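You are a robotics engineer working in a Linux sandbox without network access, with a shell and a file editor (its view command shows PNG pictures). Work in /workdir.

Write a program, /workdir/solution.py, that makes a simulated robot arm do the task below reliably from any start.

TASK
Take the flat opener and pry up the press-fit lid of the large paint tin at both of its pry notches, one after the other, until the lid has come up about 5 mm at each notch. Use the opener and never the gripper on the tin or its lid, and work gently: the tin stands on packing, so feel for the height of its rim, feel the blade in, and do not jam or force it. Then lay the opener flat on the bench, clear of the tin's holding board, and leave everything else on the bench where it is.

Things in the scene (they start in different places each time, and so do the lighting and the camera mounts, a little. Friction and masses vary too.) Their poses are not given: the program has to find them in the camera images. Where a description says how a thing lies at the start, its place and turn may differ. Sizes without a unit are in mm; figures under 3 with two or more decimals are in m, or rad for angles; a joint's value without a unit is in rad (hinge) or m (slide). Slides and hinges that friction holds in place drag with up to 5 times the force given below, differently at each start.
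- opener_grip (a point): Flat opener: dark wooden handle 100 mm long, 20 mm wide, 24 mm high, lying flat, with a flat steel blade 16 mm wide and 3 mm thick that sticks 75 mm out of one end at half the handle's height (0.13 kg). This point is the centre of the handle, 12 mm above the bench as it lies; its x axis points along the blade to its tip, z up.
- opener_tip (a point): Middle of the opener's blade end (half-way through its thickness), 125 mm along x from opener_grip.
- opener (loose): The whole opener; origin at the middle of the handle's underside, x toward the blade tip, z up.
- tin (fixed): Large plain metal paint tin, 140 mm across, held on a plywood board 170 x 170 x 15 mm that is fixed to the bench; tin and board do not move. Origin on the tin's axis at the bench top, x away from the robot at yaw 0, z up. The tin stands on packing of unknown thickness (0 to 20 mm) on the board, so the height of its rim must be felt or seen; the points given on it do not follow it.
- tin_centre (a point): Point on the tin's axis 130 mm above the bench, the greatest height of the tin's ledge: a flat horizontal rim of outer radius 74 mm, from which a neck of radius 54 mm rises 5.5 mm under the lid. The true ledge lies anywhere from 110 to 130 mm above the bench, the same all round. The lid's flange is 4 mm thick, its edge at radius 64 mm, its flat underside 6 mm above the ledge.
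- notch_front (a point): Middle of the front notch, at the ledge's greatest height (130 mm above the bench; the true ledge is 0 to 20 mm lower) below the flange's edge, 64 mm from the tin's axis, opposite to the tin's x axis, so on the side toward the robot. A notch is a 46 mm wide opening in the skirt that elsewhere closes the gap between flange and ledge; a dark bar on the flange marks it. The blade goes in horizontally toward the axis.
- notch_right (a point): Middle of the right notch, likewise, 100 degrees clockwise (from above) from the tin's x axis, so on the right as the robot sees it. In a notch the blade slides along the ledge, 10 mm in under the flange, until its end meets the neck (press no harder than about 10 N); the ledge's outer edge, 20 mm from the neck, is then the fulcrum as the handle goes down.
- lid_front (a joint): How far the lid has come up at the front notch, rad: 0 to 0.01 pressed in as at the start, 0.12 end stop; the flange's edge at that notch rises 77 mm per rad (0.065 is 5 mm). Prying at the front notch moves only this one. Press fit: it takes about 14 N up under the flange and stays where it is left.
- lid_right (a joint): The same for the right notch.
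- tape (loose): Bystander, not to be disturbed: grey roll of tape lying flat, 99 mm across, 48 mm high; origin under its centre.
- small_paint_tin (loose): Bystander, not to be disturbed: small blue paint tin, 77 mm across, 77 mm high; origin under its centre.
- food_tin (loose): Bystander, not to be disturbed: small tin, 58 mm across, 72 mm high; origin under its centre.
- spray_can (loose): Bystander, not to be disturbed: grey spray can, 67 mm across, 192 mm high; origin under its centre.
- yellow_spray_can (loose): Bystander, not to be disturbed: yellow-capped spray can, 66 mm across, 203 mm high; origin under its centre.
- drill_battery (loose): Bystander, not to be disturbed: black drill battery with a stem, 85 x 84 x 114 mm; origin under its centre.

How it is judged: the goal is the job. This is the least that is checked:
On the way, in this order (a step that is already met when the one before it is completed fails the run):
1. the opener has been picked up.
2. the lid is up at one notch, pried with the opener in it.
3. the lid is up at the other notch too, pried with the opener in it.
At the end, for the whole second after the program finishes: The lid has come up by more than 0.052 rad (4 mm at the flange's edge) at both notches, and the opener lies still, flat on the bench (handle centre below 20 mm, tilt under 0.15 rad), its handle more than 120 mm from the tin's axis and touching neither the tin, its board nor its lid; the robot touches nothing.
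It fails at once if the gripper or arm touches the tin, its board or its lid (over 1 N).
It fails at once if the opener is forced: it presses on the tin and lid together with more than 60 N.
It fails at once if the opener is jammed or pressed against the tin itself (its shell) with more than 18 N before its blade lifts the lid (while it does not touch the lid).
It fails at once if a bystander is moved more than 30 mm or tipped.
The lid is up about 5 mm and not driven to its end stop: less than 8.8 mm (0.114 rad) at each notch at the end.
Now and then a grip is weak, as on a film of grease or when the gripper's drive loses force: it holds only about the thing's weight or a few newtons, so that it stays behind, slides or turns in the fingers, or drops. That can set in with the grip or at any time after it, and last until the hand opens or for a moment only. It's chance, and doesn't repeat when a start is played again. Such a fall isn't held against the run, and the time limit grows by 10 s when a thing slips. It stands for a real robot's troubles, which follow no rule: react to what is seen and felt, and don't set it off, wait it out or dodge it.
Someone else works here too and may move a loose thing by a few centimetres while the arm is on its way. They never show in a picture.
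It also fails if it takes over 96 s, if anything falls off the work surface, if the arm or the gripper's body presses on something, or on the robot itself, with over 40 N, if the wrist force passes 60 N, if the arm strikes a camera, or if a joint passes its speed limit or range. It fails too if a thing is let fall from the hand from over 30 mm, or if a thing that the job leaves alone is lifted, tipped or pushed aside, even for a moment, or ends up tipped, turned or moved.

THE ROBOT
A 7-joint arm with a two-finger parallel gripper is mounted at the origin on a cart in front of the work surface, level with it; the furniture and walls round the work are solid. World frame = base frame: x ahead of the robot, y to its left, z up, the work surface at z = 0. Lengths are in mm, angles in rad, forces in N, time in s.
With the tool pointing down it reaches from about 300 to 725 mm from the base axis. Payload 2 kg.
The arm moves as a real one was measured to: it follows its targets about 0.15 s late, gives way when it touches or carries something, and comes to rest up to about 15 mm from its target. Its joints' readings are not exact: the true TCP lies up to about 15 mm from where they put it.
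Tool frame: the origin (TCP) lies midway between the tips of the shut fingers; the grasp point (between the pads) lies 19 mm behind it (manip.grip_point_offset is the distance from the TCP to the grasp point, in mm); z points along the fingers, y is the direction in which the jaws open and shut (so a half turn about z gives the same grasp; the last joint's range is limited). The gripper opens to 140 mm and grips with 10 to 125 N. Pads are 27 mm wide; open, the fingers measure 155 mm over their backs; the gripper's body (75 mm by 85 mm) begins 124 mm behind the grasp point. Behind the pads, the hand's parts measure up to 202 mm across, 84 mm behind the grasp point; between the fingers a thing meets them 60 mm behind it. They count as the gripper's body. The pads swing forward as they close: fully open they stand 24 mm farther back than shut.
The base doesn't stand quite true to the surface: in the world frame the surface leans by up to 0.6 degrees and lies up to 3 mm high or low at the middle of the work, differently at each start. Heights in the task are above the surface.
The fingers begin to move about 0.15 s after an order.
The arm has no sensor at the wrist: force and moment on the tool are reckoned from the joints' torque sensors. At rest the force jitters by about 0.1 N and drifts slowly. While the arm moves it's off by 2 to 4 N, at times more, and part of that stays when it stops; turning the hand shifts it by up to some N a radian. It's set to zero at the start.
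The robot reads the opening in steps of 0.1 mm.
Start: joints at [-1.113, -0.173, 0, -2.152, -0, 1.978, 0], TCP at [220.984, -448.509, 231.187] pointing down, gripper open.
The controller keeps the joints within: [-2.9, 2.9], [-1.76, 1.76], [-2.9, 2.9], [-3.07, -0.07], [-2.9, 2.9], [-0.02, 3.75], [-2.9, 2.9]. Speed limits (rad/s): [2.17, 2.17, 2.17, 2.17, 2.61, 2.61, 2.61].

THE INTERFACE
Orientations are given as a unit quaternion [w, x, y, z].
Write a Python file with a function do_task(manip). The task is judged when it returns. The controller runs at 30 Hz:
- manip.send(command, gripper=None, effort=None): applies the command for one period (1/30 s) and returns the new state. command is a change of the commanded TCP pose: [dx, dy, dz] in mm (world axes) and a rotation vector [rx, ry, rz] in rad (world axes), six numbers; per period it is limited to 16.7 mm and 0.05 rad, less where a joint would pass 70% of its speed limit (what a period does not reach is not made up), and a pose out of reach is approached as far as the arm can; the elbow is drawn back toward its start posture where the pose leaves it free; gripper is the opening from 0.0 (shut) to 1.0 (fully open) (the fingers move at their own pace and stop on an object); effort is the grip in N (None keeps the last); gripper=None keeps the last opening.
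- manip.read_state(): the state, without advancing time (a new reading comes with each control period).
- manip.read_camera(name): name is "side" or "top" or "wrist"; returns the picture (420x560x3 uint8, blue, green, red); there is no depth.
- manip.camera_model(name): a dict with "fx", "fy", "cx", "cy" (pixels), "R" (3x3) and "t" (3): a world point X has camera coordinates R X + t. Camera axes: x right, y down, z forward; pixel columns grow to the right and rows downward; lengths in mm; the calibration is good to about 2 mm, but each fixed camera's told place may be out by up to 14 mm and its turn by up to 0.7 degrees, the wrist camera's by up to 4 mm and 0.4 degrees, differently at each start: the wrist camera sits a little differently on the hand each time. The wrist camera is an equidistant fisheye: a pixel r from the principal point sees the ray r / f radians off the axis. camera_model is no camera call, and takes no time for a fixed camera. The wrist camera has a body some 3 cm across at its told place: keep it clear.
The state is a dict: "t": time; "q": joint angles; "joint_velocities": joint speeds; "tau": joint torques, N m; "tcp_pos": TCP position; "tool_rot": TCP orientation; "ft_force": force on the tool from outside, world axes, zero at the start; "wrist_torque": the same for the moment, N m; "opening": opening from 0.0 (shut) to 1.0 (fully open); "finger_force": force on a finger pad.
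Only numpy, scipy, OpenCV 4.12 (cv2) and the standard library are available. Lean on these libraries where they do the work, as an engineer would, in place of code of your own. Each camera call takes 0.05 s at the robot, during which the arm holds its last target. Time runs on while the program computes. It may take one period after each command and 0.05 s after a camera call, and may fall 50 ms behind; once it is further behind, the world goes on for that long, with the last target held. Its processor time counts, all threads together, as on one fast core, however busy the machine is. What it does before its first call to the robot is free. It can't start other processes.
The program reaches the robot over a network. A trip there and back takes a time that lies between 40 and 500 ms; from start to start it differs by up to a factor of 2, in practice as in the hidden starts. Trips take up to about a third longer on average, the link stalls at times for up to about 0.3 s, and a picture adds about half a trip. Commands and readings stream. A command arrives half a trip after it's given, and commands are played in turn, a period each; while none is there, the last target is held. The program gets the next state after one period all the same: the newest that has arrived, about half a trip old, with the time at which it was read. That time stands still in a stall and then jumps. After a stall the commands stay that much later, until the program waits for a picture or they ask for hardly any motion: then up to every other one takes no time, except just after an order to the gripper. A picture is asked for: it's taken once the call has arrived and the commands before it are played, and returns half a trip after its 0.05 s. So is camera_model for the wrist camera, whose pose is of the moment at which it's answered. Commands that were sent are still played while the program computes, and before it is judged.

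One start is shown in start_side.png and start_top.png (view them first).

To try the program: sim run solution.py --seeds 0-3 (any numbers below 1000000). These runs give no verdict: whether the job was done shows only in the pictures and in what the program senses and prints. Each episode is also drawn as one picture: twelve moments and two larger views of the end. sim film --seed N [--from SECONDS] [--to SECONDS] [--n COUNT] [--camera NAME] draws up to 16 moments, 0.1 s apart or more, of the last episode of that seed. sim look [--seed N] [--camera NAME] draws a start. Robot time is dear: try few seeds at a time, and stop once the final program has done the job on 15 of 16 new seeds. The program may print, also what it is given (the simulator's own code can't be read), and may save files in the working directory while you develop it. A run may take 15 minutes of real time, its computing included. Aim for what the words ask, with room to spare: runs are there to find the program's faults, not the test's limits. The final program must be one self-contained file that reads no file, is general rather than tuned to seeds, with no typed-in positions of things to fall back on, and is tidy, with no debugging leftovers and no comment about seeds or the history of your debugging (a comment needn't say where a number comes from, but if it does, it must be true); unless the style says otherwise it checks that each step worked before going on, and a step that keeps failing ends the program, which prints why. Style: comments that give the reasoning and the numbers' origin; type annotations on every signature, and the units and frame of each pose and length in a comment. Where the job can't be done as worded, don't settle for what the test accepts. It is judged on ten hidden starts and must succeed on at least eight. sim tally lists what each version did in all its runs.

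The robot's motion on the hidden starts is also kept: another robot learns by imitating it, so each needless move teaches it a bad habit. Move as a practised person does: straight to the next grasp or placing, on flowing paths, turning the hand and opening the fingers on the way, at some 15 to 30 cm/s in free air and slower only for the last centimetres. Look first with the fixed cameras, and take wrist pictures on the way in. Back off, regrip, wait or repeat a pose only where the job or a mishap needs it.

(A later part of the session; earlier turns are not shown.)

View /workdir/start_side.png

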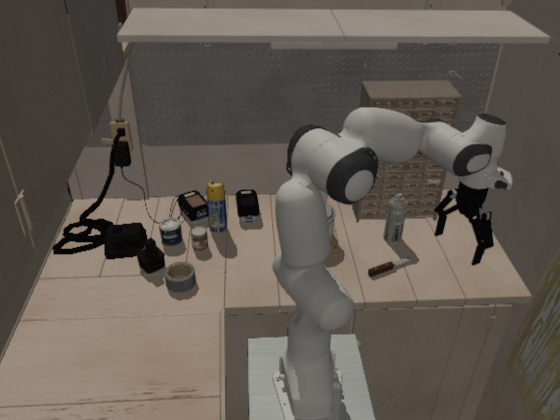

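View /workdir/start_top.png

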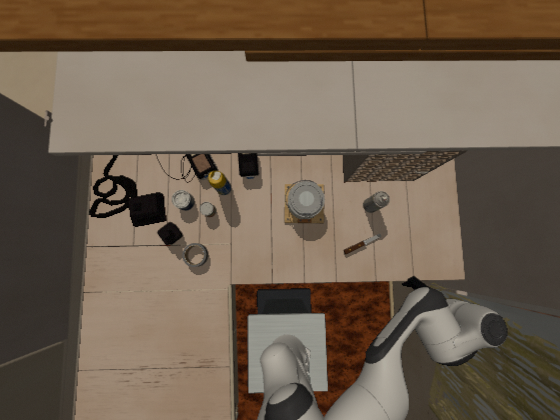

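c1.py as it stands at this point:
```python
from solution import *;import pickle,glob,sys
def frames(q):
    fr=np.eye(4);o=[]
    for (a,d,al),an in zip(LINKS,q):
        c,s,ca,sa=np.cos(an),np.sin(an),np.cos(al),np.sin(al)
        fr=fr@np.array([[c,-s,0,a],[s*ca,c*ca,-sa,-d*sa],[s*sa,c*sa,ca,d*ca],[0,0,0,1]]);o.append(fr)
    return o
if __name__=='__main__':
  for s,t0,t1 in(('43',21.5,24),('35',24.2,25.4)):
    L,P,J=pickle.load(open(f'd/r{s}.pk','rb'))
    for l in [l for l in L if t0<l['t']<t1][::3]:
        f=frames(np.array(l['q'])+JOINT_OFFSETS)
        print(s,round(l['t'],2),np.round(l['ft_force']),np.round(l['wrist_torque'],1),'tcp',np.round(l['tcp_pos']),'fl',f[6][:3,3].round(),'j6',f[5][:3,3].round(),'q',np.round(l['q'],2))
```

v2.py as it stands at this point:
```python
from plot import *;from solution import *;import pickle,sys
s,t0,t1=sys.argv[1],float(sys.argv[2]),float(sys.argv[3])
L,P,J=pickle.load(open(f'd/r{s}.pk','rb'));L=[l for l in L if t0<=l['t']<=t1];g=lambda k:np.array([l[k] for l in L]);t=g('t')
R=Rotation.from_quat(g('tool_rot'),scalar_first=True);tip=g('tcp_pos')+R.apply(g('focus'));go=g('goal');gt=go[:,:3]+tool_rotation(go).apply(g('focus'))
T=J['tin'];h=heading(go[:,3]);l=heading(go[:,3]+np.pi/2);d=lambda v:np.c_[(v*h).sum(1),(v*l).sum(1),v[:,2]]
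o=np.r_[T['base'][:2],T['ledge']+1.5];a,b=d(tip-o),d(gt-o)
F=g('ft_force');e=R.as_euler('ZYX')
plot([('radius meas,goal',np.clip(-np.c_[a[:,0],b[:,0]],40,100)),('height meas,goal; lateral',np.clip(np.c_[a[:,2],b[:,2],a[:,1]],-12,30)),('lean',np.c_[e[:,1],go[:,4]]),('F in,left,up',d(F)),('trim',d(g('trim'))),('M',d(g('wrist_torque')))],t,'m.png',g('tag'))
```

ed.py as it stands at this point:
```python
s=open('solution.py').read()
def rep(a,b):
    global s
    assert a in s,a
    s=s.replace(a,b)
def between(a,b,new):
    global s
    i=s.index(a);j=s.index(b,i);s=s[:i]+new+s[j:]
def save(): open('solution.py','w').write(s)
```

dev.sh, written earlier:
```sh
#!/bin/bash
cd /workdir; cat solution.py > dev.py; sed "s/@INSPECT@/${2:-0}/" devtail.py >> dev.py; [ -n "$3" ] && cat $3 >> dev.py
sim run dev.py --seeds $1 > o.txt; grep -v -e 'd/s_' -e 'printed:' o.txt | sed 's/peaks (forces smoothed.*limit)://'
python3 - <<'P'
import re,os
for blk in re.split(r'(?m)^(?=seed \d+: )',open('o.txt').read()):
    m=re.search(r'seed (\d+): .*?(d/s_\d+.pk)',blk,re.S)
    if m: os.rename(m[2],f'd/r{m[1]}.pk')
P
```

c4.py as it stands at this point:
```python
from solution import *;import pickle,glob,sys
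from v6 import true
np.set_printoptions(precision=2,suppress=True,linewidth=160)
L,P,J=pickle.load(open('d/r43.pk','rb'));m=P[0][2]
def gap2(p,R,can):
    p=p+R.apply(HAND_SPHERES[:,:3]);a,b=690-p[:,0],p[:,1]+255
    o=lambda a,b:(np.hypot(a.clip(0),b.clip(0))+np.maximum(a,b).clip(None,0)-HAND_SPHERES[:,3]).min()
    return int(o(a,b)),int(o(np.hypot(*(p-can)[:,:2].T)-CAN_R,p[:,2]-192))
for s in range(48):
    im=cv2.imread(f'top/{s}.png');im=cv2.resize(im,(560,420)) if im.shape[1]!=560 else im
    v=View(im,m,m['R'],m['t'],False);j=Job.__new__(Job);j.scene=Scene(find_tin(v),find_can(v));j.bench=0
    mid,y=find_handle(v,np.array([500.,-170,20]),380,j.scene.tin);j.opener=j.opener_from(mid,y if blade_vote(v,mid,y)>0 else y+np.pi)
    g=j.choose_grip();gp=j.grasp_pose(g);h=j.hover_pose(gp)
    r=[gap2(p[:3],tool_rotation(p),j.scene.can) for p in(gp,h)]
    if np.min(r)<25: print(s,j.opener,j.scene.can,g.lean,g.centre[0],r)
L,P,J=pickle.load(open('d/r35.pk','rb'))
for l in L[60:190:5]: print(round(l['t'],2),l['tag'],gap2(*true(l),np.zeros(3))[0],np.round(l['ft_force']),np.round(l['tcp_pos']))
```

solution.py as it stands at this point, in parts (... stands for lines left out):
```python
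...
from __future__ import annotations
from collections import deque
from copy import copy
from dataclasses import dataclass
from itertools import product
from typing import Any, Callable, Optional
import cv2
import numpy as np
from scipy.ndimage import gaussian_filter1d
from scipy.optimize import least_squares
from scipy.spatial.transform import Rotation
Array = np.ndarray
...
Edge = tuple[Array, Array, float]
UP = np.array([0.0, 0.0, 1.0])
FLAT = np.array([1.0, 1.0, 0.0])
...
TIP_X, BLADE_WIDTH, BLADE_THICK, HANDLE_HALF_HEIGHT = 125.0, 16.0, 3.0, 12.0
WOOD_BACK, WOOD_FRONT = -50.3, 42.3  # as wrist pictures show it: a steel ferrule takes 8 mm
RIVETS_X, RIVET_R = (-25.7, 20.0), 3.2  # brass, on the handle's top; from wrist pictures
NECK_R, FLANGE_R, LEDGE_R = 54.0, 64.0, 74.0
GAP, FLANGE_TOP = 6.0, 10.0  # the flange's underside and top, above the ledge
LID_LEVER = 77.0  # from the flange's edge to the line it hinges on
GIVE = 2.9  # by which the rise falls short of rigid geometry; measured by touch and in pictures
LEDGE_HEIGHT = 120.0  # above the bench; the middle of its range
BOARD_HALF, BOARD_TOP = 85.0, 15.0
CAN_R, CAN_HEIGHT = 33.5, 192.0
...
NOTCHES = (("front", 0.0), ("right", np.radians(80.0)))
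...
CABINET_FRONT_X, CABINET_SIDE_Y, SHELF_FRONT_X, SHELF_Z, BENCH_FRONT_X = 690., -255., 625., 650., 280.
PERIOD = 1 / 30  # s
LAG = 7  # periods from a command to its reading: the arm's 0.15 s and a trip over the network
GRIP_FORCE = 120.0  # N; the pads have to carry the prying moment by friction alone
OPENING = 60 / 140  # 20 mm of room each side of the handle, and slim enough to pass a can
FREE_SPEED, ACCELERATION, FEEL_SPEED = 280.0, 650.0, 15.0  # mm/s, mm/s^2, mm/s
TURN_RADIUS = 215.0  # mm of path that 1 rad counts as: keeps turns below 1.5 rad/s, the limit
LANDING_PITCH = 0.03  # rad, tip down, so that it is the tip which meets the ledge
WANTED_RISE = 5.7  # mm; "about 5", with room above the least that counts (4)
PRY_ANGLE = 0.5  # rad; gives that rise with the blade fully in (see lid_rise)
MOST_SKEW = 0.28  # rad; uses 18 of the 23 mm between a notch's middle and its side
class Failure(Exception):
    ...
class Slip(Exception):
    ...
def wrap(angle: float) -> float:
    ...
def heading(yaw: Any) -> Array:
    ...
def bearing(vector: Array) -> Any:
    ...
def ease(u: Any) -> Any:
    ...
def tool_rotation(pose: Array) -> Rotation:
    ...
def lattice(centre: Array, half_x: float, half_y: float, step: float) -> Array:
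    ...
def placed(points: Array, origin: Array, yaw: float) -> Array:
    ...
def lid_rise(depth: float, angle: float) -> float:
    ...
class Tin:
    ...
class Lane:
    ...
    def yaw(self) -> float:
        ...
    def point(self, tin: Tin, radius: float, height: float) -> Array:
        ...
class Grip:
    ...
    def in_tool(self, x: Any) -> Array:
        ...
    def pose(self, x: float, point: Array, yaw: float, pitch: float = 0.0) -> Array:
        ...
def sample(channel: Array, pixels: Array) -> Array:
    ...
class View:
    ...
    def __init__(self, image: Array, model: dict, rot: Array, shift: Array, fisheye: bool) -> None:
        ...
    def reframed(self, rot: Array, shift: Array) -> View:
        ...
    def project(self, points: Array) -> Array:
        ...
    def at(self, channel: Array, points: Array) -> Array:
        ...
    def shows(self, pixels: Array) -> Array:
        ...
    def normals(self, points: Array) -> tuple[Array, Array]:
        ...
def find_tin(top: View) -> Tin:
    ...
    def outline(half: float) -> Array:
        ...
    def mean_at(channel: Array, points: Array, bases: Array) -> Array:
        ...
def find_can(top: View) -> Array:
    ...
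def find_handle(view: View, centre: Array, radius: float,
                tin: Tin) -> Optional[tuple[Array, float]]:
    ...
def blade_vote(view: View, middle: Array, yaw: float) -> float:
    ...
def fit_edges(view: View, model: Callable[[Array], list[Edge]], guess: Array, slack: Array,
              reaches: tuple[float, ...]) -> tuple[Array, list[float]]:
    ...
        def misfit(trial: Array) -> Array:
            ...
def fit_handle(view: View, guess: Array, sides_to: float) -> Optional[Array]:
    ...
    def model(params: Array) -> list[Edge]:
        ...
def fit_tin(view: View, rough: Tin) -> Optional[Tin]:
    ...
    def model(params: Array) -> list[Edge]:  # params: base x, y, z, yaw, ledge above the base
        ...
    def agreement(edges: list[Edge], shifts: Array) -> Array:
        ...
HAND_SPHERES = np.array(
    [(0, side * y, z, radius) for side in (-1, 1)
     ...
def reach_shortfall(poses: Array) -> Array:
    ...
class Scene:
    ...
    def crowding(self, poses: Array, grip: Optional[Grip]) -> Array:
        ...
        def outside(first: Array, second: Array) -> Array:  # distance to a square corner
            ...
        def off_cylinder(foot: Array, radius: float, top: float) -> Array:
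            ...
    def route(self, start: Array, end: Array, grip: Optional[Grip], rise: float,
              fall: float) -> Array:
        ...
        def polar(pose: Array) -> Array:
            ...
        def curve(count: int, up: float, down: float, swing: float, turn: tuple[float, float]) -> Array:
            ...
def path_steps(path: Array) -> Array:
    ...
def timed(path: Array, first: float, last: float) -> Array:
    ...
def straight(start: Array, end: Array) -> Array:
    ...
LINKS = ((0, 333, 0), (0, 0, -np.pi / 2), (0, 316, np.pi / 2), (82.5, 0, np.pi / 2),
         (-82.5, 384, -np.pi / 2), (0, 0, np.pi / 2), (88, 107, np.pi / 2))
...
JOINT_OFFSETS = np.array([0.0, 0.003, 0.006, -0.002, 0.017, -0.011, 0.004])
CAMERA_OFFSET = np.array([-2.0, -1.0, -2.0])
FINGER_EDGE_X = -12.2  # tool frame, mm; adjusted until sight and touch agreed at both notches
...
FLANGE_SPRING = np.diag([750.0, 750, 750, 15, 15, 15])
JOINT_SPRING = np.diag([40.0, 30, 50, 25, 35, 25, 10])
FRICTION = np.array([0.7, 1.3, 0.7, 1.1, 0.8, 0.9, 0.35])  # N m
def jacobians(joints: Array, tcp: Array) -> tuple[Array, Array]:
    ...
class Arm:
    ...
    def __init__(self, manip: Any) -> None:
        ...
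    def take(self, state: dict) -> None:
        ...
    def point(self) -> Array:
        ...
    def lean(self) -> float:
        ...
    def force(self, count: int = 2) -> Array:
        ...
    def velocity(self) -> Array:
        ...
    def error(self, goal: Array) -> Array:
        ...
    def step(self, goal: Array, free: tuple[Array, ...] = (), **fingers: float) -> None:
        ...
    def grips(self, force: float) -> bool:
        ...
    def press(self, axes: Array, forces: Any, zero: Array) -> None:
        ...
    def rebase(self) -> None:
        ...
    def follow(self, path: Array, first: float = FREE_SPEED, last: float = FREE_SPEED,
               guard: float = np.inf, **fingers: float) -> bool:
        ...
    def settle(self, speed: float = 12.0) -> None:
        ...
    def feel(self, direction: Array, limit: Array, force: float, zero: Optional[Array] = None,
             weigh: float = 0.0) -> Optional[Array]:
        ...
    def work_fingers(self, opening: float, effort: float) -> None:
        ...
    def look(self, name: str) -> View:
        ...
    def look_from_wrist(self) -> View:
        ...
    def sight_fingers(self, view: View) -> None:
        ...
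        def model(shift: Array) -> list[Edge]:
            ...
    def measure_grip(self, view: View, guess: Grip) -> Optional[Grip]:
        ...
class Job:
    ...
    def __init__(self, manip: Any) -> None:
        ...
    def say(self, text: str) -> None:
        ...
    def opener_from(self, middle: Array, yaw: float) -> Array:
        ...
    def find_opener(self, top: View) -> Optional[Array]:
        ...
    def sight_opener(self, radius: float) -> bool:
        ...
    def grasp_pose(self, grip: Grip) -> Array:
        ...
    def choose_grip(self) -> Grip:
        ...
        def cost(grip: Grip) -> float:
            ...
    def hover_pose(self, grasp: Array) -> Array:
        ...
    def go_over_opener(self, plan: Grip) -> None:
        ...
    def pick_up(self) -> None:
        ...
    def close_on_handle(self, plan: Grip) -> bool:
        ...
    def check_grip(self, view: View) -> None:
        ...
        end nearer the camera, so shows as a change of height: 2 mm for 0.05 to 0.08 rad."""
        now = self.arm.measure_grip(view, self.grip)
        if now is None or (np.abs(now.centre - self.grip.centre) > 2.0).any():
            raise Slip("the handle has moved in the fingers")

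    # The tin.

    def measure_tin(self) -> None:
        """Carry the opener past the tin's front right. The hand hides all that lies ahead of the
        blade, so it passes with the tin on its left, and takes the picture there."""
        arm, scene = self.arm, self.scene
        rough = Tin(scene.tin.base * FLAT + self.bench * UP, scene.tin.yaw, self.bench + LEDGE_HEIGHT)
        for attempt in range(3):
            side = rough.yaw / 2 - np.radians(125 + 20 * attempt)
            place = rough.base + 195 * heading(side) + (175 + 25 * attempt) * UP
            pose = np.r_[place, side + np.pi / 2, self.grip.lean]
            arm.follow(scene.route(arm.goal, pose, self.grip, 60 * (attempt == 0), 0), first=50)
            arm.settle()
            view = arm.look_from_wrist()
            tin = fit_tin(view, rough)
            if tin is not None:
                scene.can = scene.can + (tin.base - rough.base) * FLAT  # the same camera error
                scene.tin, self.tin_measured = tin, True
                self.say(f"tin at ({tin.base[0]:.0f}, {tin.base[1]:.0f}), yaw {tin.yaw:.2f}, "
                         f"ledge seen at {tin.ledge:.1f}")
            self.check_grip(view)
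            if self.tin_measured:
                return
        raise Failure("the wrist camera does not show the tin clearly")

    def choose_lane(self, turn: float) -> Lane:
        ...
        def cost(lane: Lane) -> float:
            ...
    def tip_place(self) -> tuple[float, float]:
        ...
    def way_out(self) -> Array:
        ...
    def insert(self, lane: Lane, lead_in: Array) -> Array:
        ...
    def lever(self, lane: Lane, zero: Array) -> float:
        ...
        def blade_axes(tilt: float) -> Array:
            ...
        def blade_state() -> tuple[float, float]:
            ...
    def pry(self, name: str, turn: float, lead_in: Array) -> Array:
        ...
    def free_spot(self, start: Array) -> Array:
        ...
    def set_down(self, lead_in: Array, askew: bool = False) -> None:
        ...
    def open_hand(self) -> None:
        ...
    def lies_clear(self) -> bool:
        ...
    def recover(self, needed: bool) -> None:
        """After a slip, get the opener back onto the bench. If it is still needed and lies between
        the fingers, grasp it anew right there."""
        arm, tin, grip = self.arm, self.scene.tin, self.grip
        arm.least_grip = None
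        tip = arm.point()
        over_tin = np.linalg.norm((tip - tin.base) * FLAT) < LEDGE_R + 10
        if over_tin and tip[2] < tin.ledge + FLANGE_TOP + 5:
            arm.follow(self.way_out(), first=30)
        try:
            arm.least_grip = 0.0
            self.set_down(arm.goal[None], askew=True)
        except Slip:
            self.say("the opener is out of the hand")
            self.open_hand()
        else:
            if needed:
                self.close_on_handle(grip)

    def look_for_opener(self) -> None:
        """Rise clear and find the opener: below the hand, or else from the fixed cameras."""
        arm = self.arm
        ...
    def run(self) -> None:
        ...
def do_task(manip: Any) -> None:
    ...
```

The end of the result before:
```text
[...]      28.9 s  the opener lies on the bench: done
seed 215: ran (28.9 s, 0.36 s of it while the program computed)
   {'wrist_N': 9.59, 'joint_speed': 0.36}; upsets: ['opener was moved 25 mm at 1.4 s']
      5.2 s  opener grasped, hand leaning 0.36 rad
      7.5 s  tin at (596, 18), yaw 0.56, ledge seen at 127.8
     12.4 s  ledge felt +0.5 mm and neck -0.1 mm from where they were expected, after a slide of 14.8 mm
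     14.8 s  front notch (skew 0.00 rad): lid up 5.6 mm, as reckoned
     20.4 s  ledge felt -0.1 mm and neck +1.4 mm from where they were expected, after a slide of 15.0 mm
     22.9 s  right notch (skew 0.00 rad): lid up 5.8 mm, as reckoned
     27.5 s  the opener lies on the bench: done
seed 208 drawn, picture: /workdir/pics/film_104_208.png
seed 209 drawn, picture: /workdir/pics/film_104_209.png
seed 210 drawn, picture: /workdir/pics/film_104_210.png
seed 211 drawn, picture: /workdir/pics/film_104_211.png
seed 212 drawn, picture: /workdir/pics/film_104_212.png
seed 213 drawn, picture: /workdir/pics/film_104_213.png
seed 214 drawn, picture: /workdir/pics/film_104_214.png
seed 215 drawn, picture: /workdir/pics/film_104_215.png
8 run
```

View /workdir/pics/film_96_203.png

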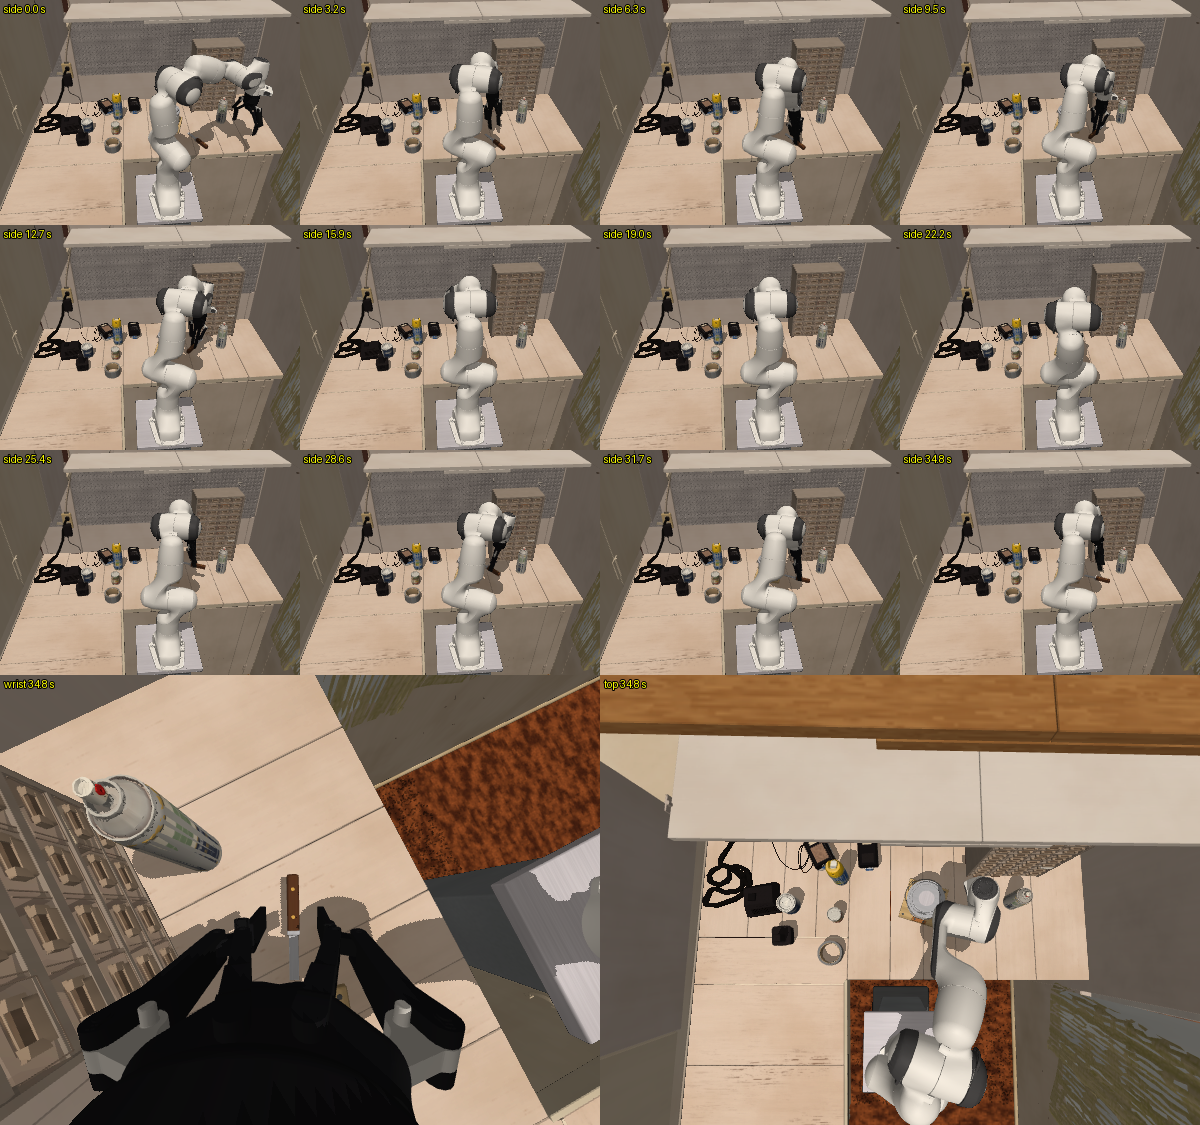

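```bash
cd /workdir && ./dev.sh 208 1 | grep -v -e drawn -e 'grip \['; python3 gt.py 208; python3 - <<'P'
from c1 import *
L,P,J=pickle.load(open('d/r208.pk','rb'));F=np.array([l['ft_force'] for l in L]);k=np.linalg.norm(F,axis=1).argmax()
for l in L[k-30:k+30:3]:
    f=frames(np.array(l['q'])+JOINT_OFFSETS);print(round(l['t'],2),l['tag'],np.round(l['ft_force']),np.round(l['wrist_torque'],1),'tcp',np.round(l['tcp_pos']),'fl',f[6][:3,3].round(),'q',np.round(l['q'],2))
P
python3 v2.py 208 15 29
```

View /workdir/m.png

```text
seed 208: ran (33.35 s, 0.52 s of it while the program computed)
   {'wrist_N': 19.42, 'joint_speed': 0.54}
      4.6 s  opener grasped, hand leaning 0.36 rad
      7.4 s  tin at (645, 20), yaw 0.48, ledge seen at 119.0
     12.9 s  ledge felt -2.3 mm and neck +0.9 mm from where they were expected, after a slide of 14.6 mm
     15.8 s  front notch (skew 0.00 rad): lid up 5.8 mm, as reckoned
     21.6 s  ledge felt -0.0 mm and neck -0.3 mm from where they were expected, after a slide of 17.5 mm
     24.1 s  right notch (skew 0.00 rad): lid up 5.6 mm, as reckoned
     29.4 s  the opener lies on the bench: done
1 run
208  measure_tin [ 0.27 -0.69 -0.11] [0.82 0.95 0.95 1.  ] do_task [5.88 4.32 2.88] [0.78 0.88 0.82 0.95] lidN,maxF [[153.0, 10.1], [137.0, 10.6]]
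5.53 follow [-1. -1.  1.] [-0.8 -0.1  0.1] tcp [ 478. -189.   78.] fl [ 500. -261.  306.] q [-0.67  0.26  0.16 -2.02  0.22  2.03  0.68]
5.63 follow [-2.  0.  2.] [-0.9  0.   0. ] tcp [ 472. -188.   89.] fl [ 501. -256.  317.] q [-0.66  0.24  0.16 -2.    0.19  1.98  0.6 ]
5.73 follow [-1.  1. -1.] [-0.9 -0.3 -0.1] tcp [ 473. -185.   99.] fl [ 510. -249.  327.] q [-0.65  0.25  0.17 -1.97  0.15  1.94  0.53]
5.83 follow [ 0. -1. -1.] [-0.7 -0.4  0.1] tcp [ 478. -182.  108.] fl [ 522. -241.  336.] q [-0.63  0.26  0.18 -1.93  0.12  1.9   0.48]
5.93 follow [-0. -0. -0.] [-0.7 -0.4  0. ] tcp [ 489. -180.  118.] fl [ 540. -231.  347.] q [-0.61  0.29  0.19 -1.86  0.08  1.85  0.41]
6.03 follow [-2. -1. -0.] [-0.6 -0.6  0.1] tcp [ 503. -179.  127.] fl [ 558. -223.  357.] q [-0.58  0.32  0.2  -1.78  0.04  1.8   0.35]
6.12 follow [ 2. -0. -0.] [-0.6 -0.5  0.1] tcp [ 517. -178.  136.] fl [ 577. -216.  365.] q [-0.56  0.36  0.21 -1.7   0.01  1.76  0.3 ]
6.23 follow [ 1.  1. -0.] [-0.6 -0.7 -0.1] tcp [ 535. -177.  146.] fl [ 599. -208.  375.] q [-0.53  0.41  0.21 -1.59 -0.02  1.7   0.24]
6.33 follow [ 1.  0. -1.] [-0.4 -0.9  0. ] tcp [ 551. -176.  155.] fl [ 618. -201.  385.] q [-0.5   0.46  0.21 -1.49 -0.05  1.64  0.2 ]
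6.43 follow [ 1.  2. -2.] [-0.4 -1.  -0.1] tcp [ 564. -175.  164.] fl [ 633. -197.  393.] q [-0.47  0.51  0.21 -1.4  -0.07  1.58  0.16]
6.53 settle [-21.   5.  -1.] [ 0.1  1.  -2.1] tcp [ 570. -174.  172.] fl [ 642. -195.  400.] q [-0.46  0.54  0.21 -1.33 -0.08  1.54  0.15]
6.63 settle [-10.   6.  -2.] [ 0.   0.3 -0.5] tcp [ 563. -174.  177.] fl [ 642. -196.  403.] q [-0.46  0.55  0.21 -1.3  -0.08  1.49  0.14]
6.72 settle [-11.   5.  -1.] [ 0.   0.4 -0.5] tcp [ 561. -174.  179.] fl [ 641. -196.  404.] q [-0.45  0.56  0.2  -1.29 -0.08  1.48  0.14]
6.83 settle [-11.   3.  -2.] [ 0.   0.4 -0.5] tcp [ 560. -176.  180.] fl [ 641. -197.  405.] q [-0.45  0.56  0.19 -1.28 -0.08  1.47  0.14]
6.92 settle [-12.   4.  -2.] [-0.   0.5 -0.6] tcp [ 559. -177.  180.] fl [ 641. -198.  405.] q [-0.44  0.56  0.19 -1.28 -0.08  1.47  0.13]
7.03 settle [-12.   4.  -2.] [ 0.1  0.7 -0.5] tcp [ 559. -179.  181.] fl [ 641. -199.  406.] q [-0.43  0.56  0.18 -1.27 -0.08  1.46  0.13]
7.12 settle [-14.   4.  -2.] [ 0.1  0.8 -0.7] tcp [ 558. -179.  181.] fl [ 641. -199.  406.] q [-0.43  0.56  0.17 -1.27 -0.08  1.46  0.13]
7.52 follow [-16.   3.  -1.] [ 0.1  1.2 -0.7] tcp [ 555. -180.  183.] fl [ 642. -199.  406.] q [-0.41  0.57  0.15 -1.26 -0.08  1.44  0.13]
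7.62 follow [-16.   4.  -1.] [ 0.1  1.2 -0.7] tcp [ 555. -180.  183.] fl [ 642. -199.  407.] q [-0.41  0.57  0.15 -1.26 -0.08  1.44  0.13]
7.72 follow [-15.   2.  -0.] [-0.1  1.1 -0.8] tcp [ 555. -179.  183.] fl [ 642. -199.  406.] q [-0.41  0.57  0.15 -1.26 -0.08  1.44  0.13]
```

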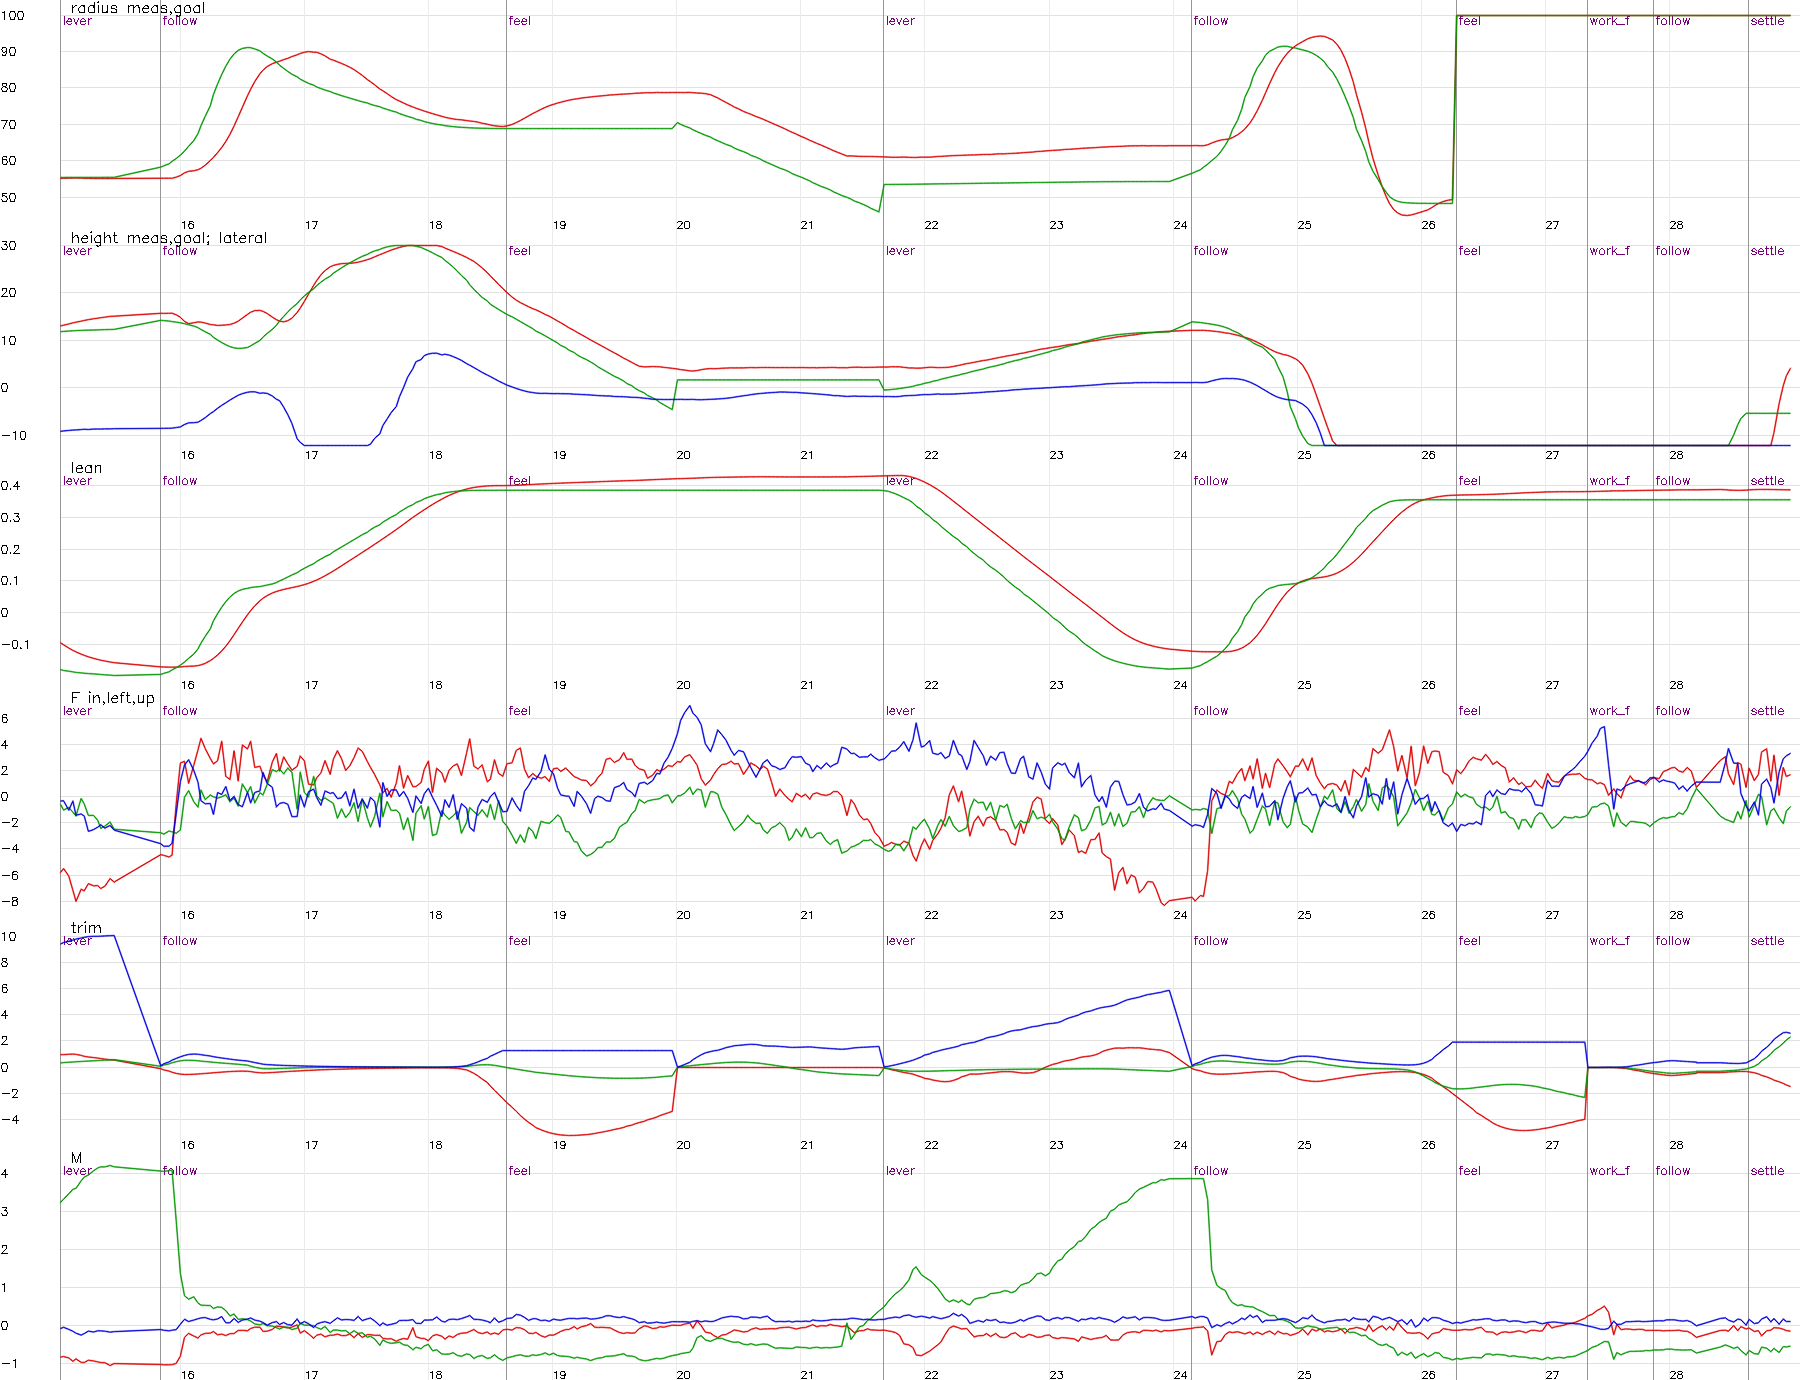

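```bash
cd /workdir && cp solution.py v20.py && python3 - <<'P'
from ed import *
rep('''    def measure_tin(self) -> None:
        """Carry the opener past the tin's front right. The hand hides all that lies ahead of the
        blade, so it passes with the tin on its left, and takes the picture there."""
''','''    def viewpoint(self, rough: Tin, attempt: int) -> Array:
        """A pose at the tin's front right with the tin on the hand's left: the hand hides all that
        lies ahead of the blade. Where the cabinet is close, it is more upright or more in front.
        Each further attempt is higher and more in front."""
        poses, habits = [], []
        for forward, upright in product((0.0, 0.15, 0.3, 0.45), (0.0, 0.12, 0.24)):  # rad
            side = rough.yaw / 2 - np.radians(125 + 20 * attempt) - forward
            place = rough.base + 195 * heading(side) + (175 + 25 * attempt) * UP
            poses.append(np.r_[place, side + np.pi / 2, self.grip.lean - upright])
            habits.append((25 * forward) ** 2 + (30 * upright) ** 2)
        return poses[(self.scene.crowding(np.array(poses), self.grip) + habits).argmin()]

    def measure_tin(self) -> None:
        """Carry the opener past the tin on the way to the front notch, and take a picture there."""
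''')
rep('''            side = rough.yaw / 2 - np.radians(125 + 20 * attempt)
            place = rough.base + 195 * heading(side) + (175 + 25 * attempt) * UP
            pose = np.r_[place, side + np.pi / 2, self.grip.lean]
''','''            pose = self.viewpoint(rough, attempt)
''')
save()
P
cat > c5.py <<'P'
from solution import *;import pickle,glob
np.set_printoptions(precision=2,suppress=True,linewidth=180)
L,P,J=pickle.load(open('d/r43.pk','rb'));m=P[0][2]
def gap(poses):
    poses=np.atleast_2d(poses);p=poses[:,None,:3]+HAND_SPHERES[:,:3]@tool_rotation(poses).inv().as_matrix();a,b=690-p[...,0],p[...,1]+255
    return int((np.hypot(a.clip(0),b.clip(0))+np.maximum(a,b).clip(None,0)-HAND_SPHERES[:,3]).min())
S=[]
for s in range(48):
    im=cv2.imread(f'top/{s}.png');im=cv2.resize(im,(560,420)) if im.shape[1]!=560 else im
    v=View(im,m,m['R'],m['t'],False);t=find_tin(v);mid,y=find_handle(v,np.array([500.,-170,20]),380,t)
    S.append((s,t,find_can(v),mid,y if blade_vote(v,mid,y)>0 else y+np.pi))
for i,(x,y,w) in enumerate([(645,20,.48),(596,18,.56),(630,-35,.12),(667,-83,.12),(653,47,.03),(578,-5,.31),(650,-20,.35),(620,-50,.4)]):
    for k in (5,12,20): S.append((f'x{i}',Tin(np.array([x,y,0.]),w,120.),*S[k][2:]))
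print('grasp-route, view, to-front, to-right, pry, down, spot')
for s,t,can,mid,y in S:
    j=Job.__new__(Job);j.scene=sc=Scene(t,can);j.bench=0;j.opener=j.opener_from(mid,y);g=j.grip=j.choose_grip();gp=j.grasp_pose(g)
    vp=j.viewpoint(t,0);r=[gap(sc.route(gp,vp,g,60,0)[20:]),gap(vp)];at=vp
    for _,turn in NOTCHES:
        ln=j.choose_lane(turn);ab=g.pose(TIP_X,ln.point(t,69,17),ln.yaw,.03);r.append(gap(sc.route(at,ab,g,0,35)));at=g.pose(TIP_X,ln.point(t,92,9),ln.yaw,-.25)
    r.append(gap([g.pose(TIP_X,ln.point(t,54,22*a),ln.yaw,-a) for a in np.linspace(0,.53,6)]+[at]))
    sp=j.free_spot(at);r+=[gap(sc.route(at,sp+[0,0,8,0,0],g,0,70)),gap([sp,sp+[0,0,100,0,0]])]
    fw=t.yaw/2-np.radians(35)-vp[3]
    if min(r)<15 or fw>.01 or vp[4]!=g.lean: print(s,t.base[:2],round(t.yaw,2),'lean',g.lean,'fw',round(fw,2),'up',round(g.lean-vp[4],2),'skew',round(ln.skew,2),r)
P
python3 c5.py
```

```text
grasp-route, view, to-front, to-right, pry, down, spot
16 [660. -88.] 0.11 lean 0.36 fw 0.15 up 0.12 skew 0.28 [29, 29, 29, 23, -2, 12, 32]
35 [618. -46.] 0.11 lean 0.22 fw 0.0 up 0.0 skew 0.07 [12, 46, 46, 58, 21, 27, 27]
43 [ 651. -109.] 0.03 lean 0.14 fw 0.0 up 0.0 skew 0.28 [44, 44, 44, 18, 8, 27, 32]
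x0 [645.  20.] 0.48 lean 0.36 fw 0.15 up 0.12 skew 0.0 [26, 31, 31, 94, 20, 32, 88]
x0 [645.  20.] 0.48 lean 0.36 fw 0.15 up 0.12 skew 0.0 [31, 31, 31, 94, 20, 32, 88]
x0 [645.  20.] 0.48 lean 0.36 fw 0.15 up 0.12 skew 0.0 [31, 31, 31, 94, 20, 32, 88]
x1 [596.  18.] 0.56 lean 0.36 fw 0.0 up 0.12 skew 0.0 [30, 35, 35, 107, 25, 37, 66]
x1 [596.  18.] 0.56 lean 0.36 fw 0.0 up 0.12 skew 0.0 [35, 35, 35, 107, 25, 37, 66]
x1 [596.  18.] 0.56 lean 0.36 fw 0.0 up 0.12 skew 0.0 [35, 35, 35, 107, 25, 37, 66]
x3 [667. -83.] 0.12 lean 0.3 fw 0.15 up 0.12 skew 0.28 [37, 38, 38, 17, -9, 2, 88]
x3 [667. -83.] 0.12 lean 0.3 fw 0.15 up 0.12 skew 0.28 [38, 38, 38, 17, -9, 2, 107]
x3 [667. -83.] 0.12 lean 0.3 fw 0.15 up 0.12 skew 0.28 [38, 38, 38, 17, -9, 2, 41]
x6 [650. -20.] 0.35 lean 0.36 fw 0.0 up 0.24 skew 0.28 [30, 30, 30, 60, 3, 24, 24]
x6 [650. -20.] 0.35 lean 0.36 fw 0.0 up 0.24 skew 0.28 [30, 30, 30, 60, 3, 24, 24]
x6 [650. -20.] 0.35 lean 0.36 fw 0.0 up 0.24 skew 0.28 [30, 30, 30, 60, 3, 24, 24]
x7 [620. -50.] 0.4 lean 0.36 fw 0.15 up 0.12 skew 0.28 [40, 40, 40, 43, 11, 24, 27]
x7 [620. -50.] 0.4 lean 0.36 fw 0.15 up 0.12 skew 0.28 [40, 40, 40, 43, 11, 24, 27]
x7 [620. -50.] 0.4 lean 0.36 fw 0.15 up 0.12 skew 0.28 [40, 40, 40, 43, 11, 24, 25]
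```

```bash
cd /workdir && ./dev.sh 208,215,16 1 | grep -v -e drawn -e 'grip \['; python3 gt.py 208,215,16; python3 c3.py | grep -e 'r208.*gap' -e 'r215.*gap' -e 'r16.*gap'; awk 'length>104{print FNR": "length}' solution.py; python3 -m pyflakes solution.py; grep -n -i -e seed -e debug solution.py
```

```text
seed 208: ran (37.9 s, 0.37 s of it while the program computed)
   {'wrist_N': 9.73, 'joint_speed': 0.42}
      4.6 s  opener grasped, hand leaning 0.36 rad
      6.5 s  tin at (645, 19), yaw 0.48, ledge seen at 117.6
      6.5 s  slip: the handle has moved in the fingers
     10.3 s  the grip is weak
     11.8 s  opener grasped, hand leaning 0.36 rad
     16.9 s  ledge felt -1.3 mm and neck +0.3 mm from where they were expected, after a slide of 15.0 mm
     19.3 s  front notch (skew 0.00 rad): lid up 5.7 mm, as reckoned
     25.3 s  ledge felt -0.4 mm and neck -0.8 mm from where they were expected, after a slide of 18.2 mm
     27.7 s  right notch (skew 0.00 rad): lid up 5.7 mm, as reckoned
     32.5 s  the opener lies on the bench: done
seed 215: ran (32.35 s, 0.28 s of it while the program computed)
   {'wrist_N': 9.68, 'joint_speed': 0.45}; upsets: ['opener was moved 25 mm at 1.4 s']
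      5.2 s  opener grasped, hand leaning 0.36 rad
      7.4 s  tin at (597, 17), yaw 0.56, ledge seen at 127.7
     12.4 s  ledge felt +0.6 mm and neck +0.3 mm from where they were expected, after a slide of 14.4 mm
     14.8 s  front notch (skew 0.00 rad): lid up 5.6 mm, as reckoned
     20.5 s  ledge felt -0.2 mm and neck +0.6 mm from where they were expected, after a slide of 15.8 mm
     22.9 s  right notch (skew 0.00 rad): lid up 5.7 mm, as reckoned
     28.0 s  the opener lies on the bench: done
seed 16: ran (31.83 s, 0.42 s of it while the program computed)
   {'wrist_N': 9.95, 'joint_speed': 0.41}; upsets: ['opener was moved 20 mm at 1.1 s']
      5.2 s  opener grasped, hand leaning 0.36 rad
      7.7 s  tin at (667, -83), yaw 0.13, ledge seen at 118.6
     12.3 s  ledge felt -0.6 mm and neck +0.8 mm from where they were expected, after a slide of 14.4 mm
     14.8 s  front notch (skew 0.00 rad): lid up 5.6 mm, as reckoned
     20.5 s  ledge felt +0.6 mm and neck +0.1 mm from where they were expected, after a slide of 16.7 mm
     23.2 s  right notch (skew 0.28 rad): lid up 5.5 mm, as reckoned
     27.7 s  the opener lies on the bench: done
3 run
208  measure_tin [ 0.26 -0.53  0.02] [0.88 0.93 0.88 1.  ] do_task [5.7  4.56 2.94] [0.82 0.93 0.88 1.  ] lidN,maxF [[143.0, 10.0], [116.0, 10.4]]
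215  measure_tin [-0.11  0.64  0.38] [0.85 1.   0.75 1.  ] do_task [6.2  5.31 3.18] [0.78 0.95 0.8  1.  ] lidN,maxF [[130.0, 10.2], [114.0, 10.7]]
16  measure_tin [-0.07  0.88  0.22] [0.85 1.   0.9  1.  ] do_task [5.66 7.31 3.47] [0.82 1.   0.85 1.  ] lidN,maxF [[134.0, 9.1], [133.0, 11.3]]
d/r16.pk cabinet gap -9.0 23.5667 follow
d/r208.pk cabinet gap 9.0 28.0667 follow
d/r215.pk cabinet gap 14.0 29.925 follow
```

```bash
cd /workdir && sed -n 1,14p o.txt; python3 - <<'P'
import pickle,cv2,numpy as np
L,P,J=pickle.load(open('d/r208.pk','rb'));print([(p[4],round(p[3]['t'],1),round(p[3]['finger_force'])) for p in P])
ims=[cv2.resize(p[1][90:300,160:380],None,fx=2.5,fy=2.5,interpolation=cv2.INTER_CUBIC) for p in P if p[0]=='wrist'][1:4]
cv2.imwrite('m.png',np.hstack(ims))
P
```

View /workdir/m.png

```text
seed 208: ran (37.9 s, 0.37 s of it while the program computed)
  peaks (forces smoothed over 0.04 s; joint_speed as a share of its limit): {'wrist_N': 9.73, 'joint_speed': 0.42}
  printed:
            grip [2.15 1.76 0.25]
      4.6 s  opener grasped, hand leaning 0.36 rad
      6.5 s  tin at (645, 19), yaw 0.48, ledge seen at 117.6
            grip [ 1.45  0.17 -9.18]
      6.5 s  slip: the handle has moved in the fingers
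            grip [ 3.18  0.14 -7.91]
     10.3 s  the grip is weak
            grip [ 3.49  0.13 -8.59]
     11.8 s  opener grasped, hand leaning 0.36 rad
     16.9 s  ledge felt -1.3 mm and neck +0.3 mm from where they were expected, after a slide of 15.0 mm
            grip [0.02 0.24 1.47]
[('__init__', 0.2, 0), ('find_opener', 0.5, 0), ('sight_opener', 2.9, 0), ('close_on_handle', 4.6, 119), ('measure_tin', 6.5, 124), ('close_on_handle', 10.3, 14), ('close_on_handle', 11.8, 120), ('lever', 19.3, 119), ('lever', 27.7, 120), ('sight_opener', 32.5, 0), ('do_task', 36.5, 0)]
```

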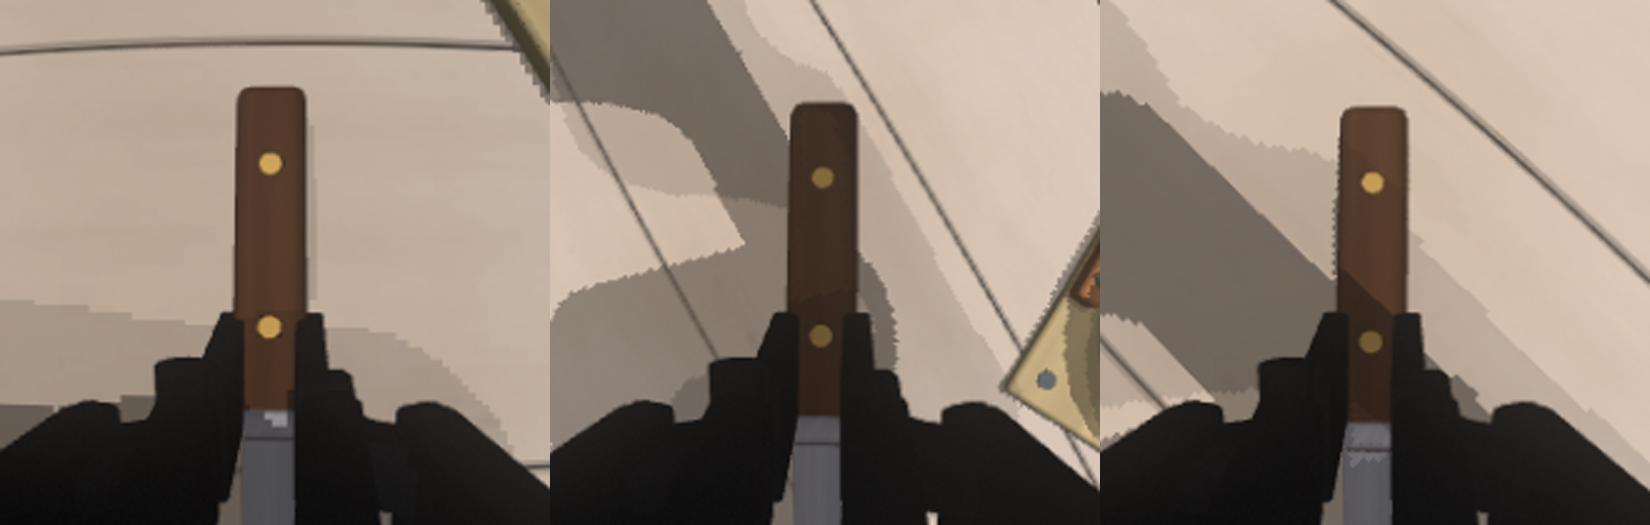

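```bash
cd /workdir && python3 - <<'P'
from ed import *
rep('''            if needed:
                self.close_on_handle(grip)
''','''            if needed:
                down = np.r_[arm.goal[:2], self.bench + HANDLE_HALF_HEIGHT - grip.centre[2], arm.goal[3:]]
                if arm.goal[2] > down[2] + 3:  # it had slid down between the pads
                    arm.follow(straight(arm.goal, down), last=20, guard=7)
                self.close_on_handle(grip)
''')
rep('''                down = np.r_[arm.goal[:2], self.bench + HANDLE_HALF_HEIGHT - grip.centre[2], arm.goal[3:]]
''','''                down = arm.goal.copy()
                down[2] = self.bench + HANDLE_HALF_HEIGHT - grip.centre[2]
''')
save()
P
inj(){ sed "s/@ARGS@/$2/" inj.tpl > inj.py; echo "== $2"; ./dev.sh $1 0 inj.py | grep -v -e drawn; }
inj 119 "'measure_tin',25,'blip',1"; inj 120 "'measure_tin',25,'grease',1"
```

```text
== 'measure_tin',25,'blip',1
seed 119: ran (31.86 s, 0.51 s of it while the program computed)
   {'wrist_N': 7.68, 'joint_speed': 0.4}; upsets: ['opener was moved 27 mm at 1.3 s']
            grip [-0.73  1.3   3.1 ]
      4.3 s  opener grasped, hand leaning 0.22 rad
       INJECT blip 5.1417
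      5.9 s  slip: the fingers hold 5.9 mm with 100 N
      5.9 s  the opener is out of the hand
            grip None
     10.3 s  the handle is not where it should be
            grip [ 2.09 -1.52  0.26]
     13.8 s  opener grasped, hand leaning 0.22 rad
     15.7 s  tin at (650, 71), yaw -0.14, ledge seen at 123.4
            grip None
     15.7 s  slip: the handle has moved in the fingers
            grip None
     19.5 s  the handle is not where it should be
            grip None
     22.8 s  the handle is not where it should be
            grip None
     26.2 s  the handle is not where it should be
            grip None
     29.8 s  the handle is not where it should be
    Stopped: cannot get a firm grip on the opener
1 run
== 'measure_tin',25,'grease',1
seed 120: ran (42.06 s, 0.52 s of it while the program computed)
   {'wrist_N': 10.34, 'joint_speed': 0.39}
            grip [ 5.39 -1.74 -2.12]
      6.1 s  opener grasped, hand leaning 0.36 rad
       INJECT grease 6.8667
      9.2 s  tin at (632, -61), yaw 0.36, ledge seen at 127.9
            grip [ 0.3  -0.25  0.6 ]
     12.9 s  the blade passed outside the ledge
            grip [ -0.95  -0.59 -11.28]
     13.2 s  slip: the handle has moved in the fingers
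            grip [ 1.88 -0.22 -1.58]
     17.4 s  the grip is weak
            grip [ 1.38 -0.2  -2.16]
     18.6 s  opener grasped, hand leaning 0.36 rad
     18.7 s  slip: the fingers hold 17.8 mm with 42 N
            grip [-0.35  0.11  0.81]
     20.6 s  opener grasped, hand leaning 0.35 rad
     24.8 s  ledge felt -0.3 mm and neck +1.9 mm from where they were expected, after a slide of 13.5 mm
            grip [-0.09 -0.07  0.32]
     27.2 s  front notch (skew 0.00 rad): lid up 5.8 mm, as reckoned
     33.2 s  ledge felt +0.2 mm and neck +1.4 mm from where they were expected, after a slide of 16.1 mm
            grip [-0.05  0.01  0.1 ]
     36.1 s  right notch (skew 0.28 rad): lid up 5.9 mm, as reckoned
     40.6 s  the opener lies on the bench: done
1 run
```

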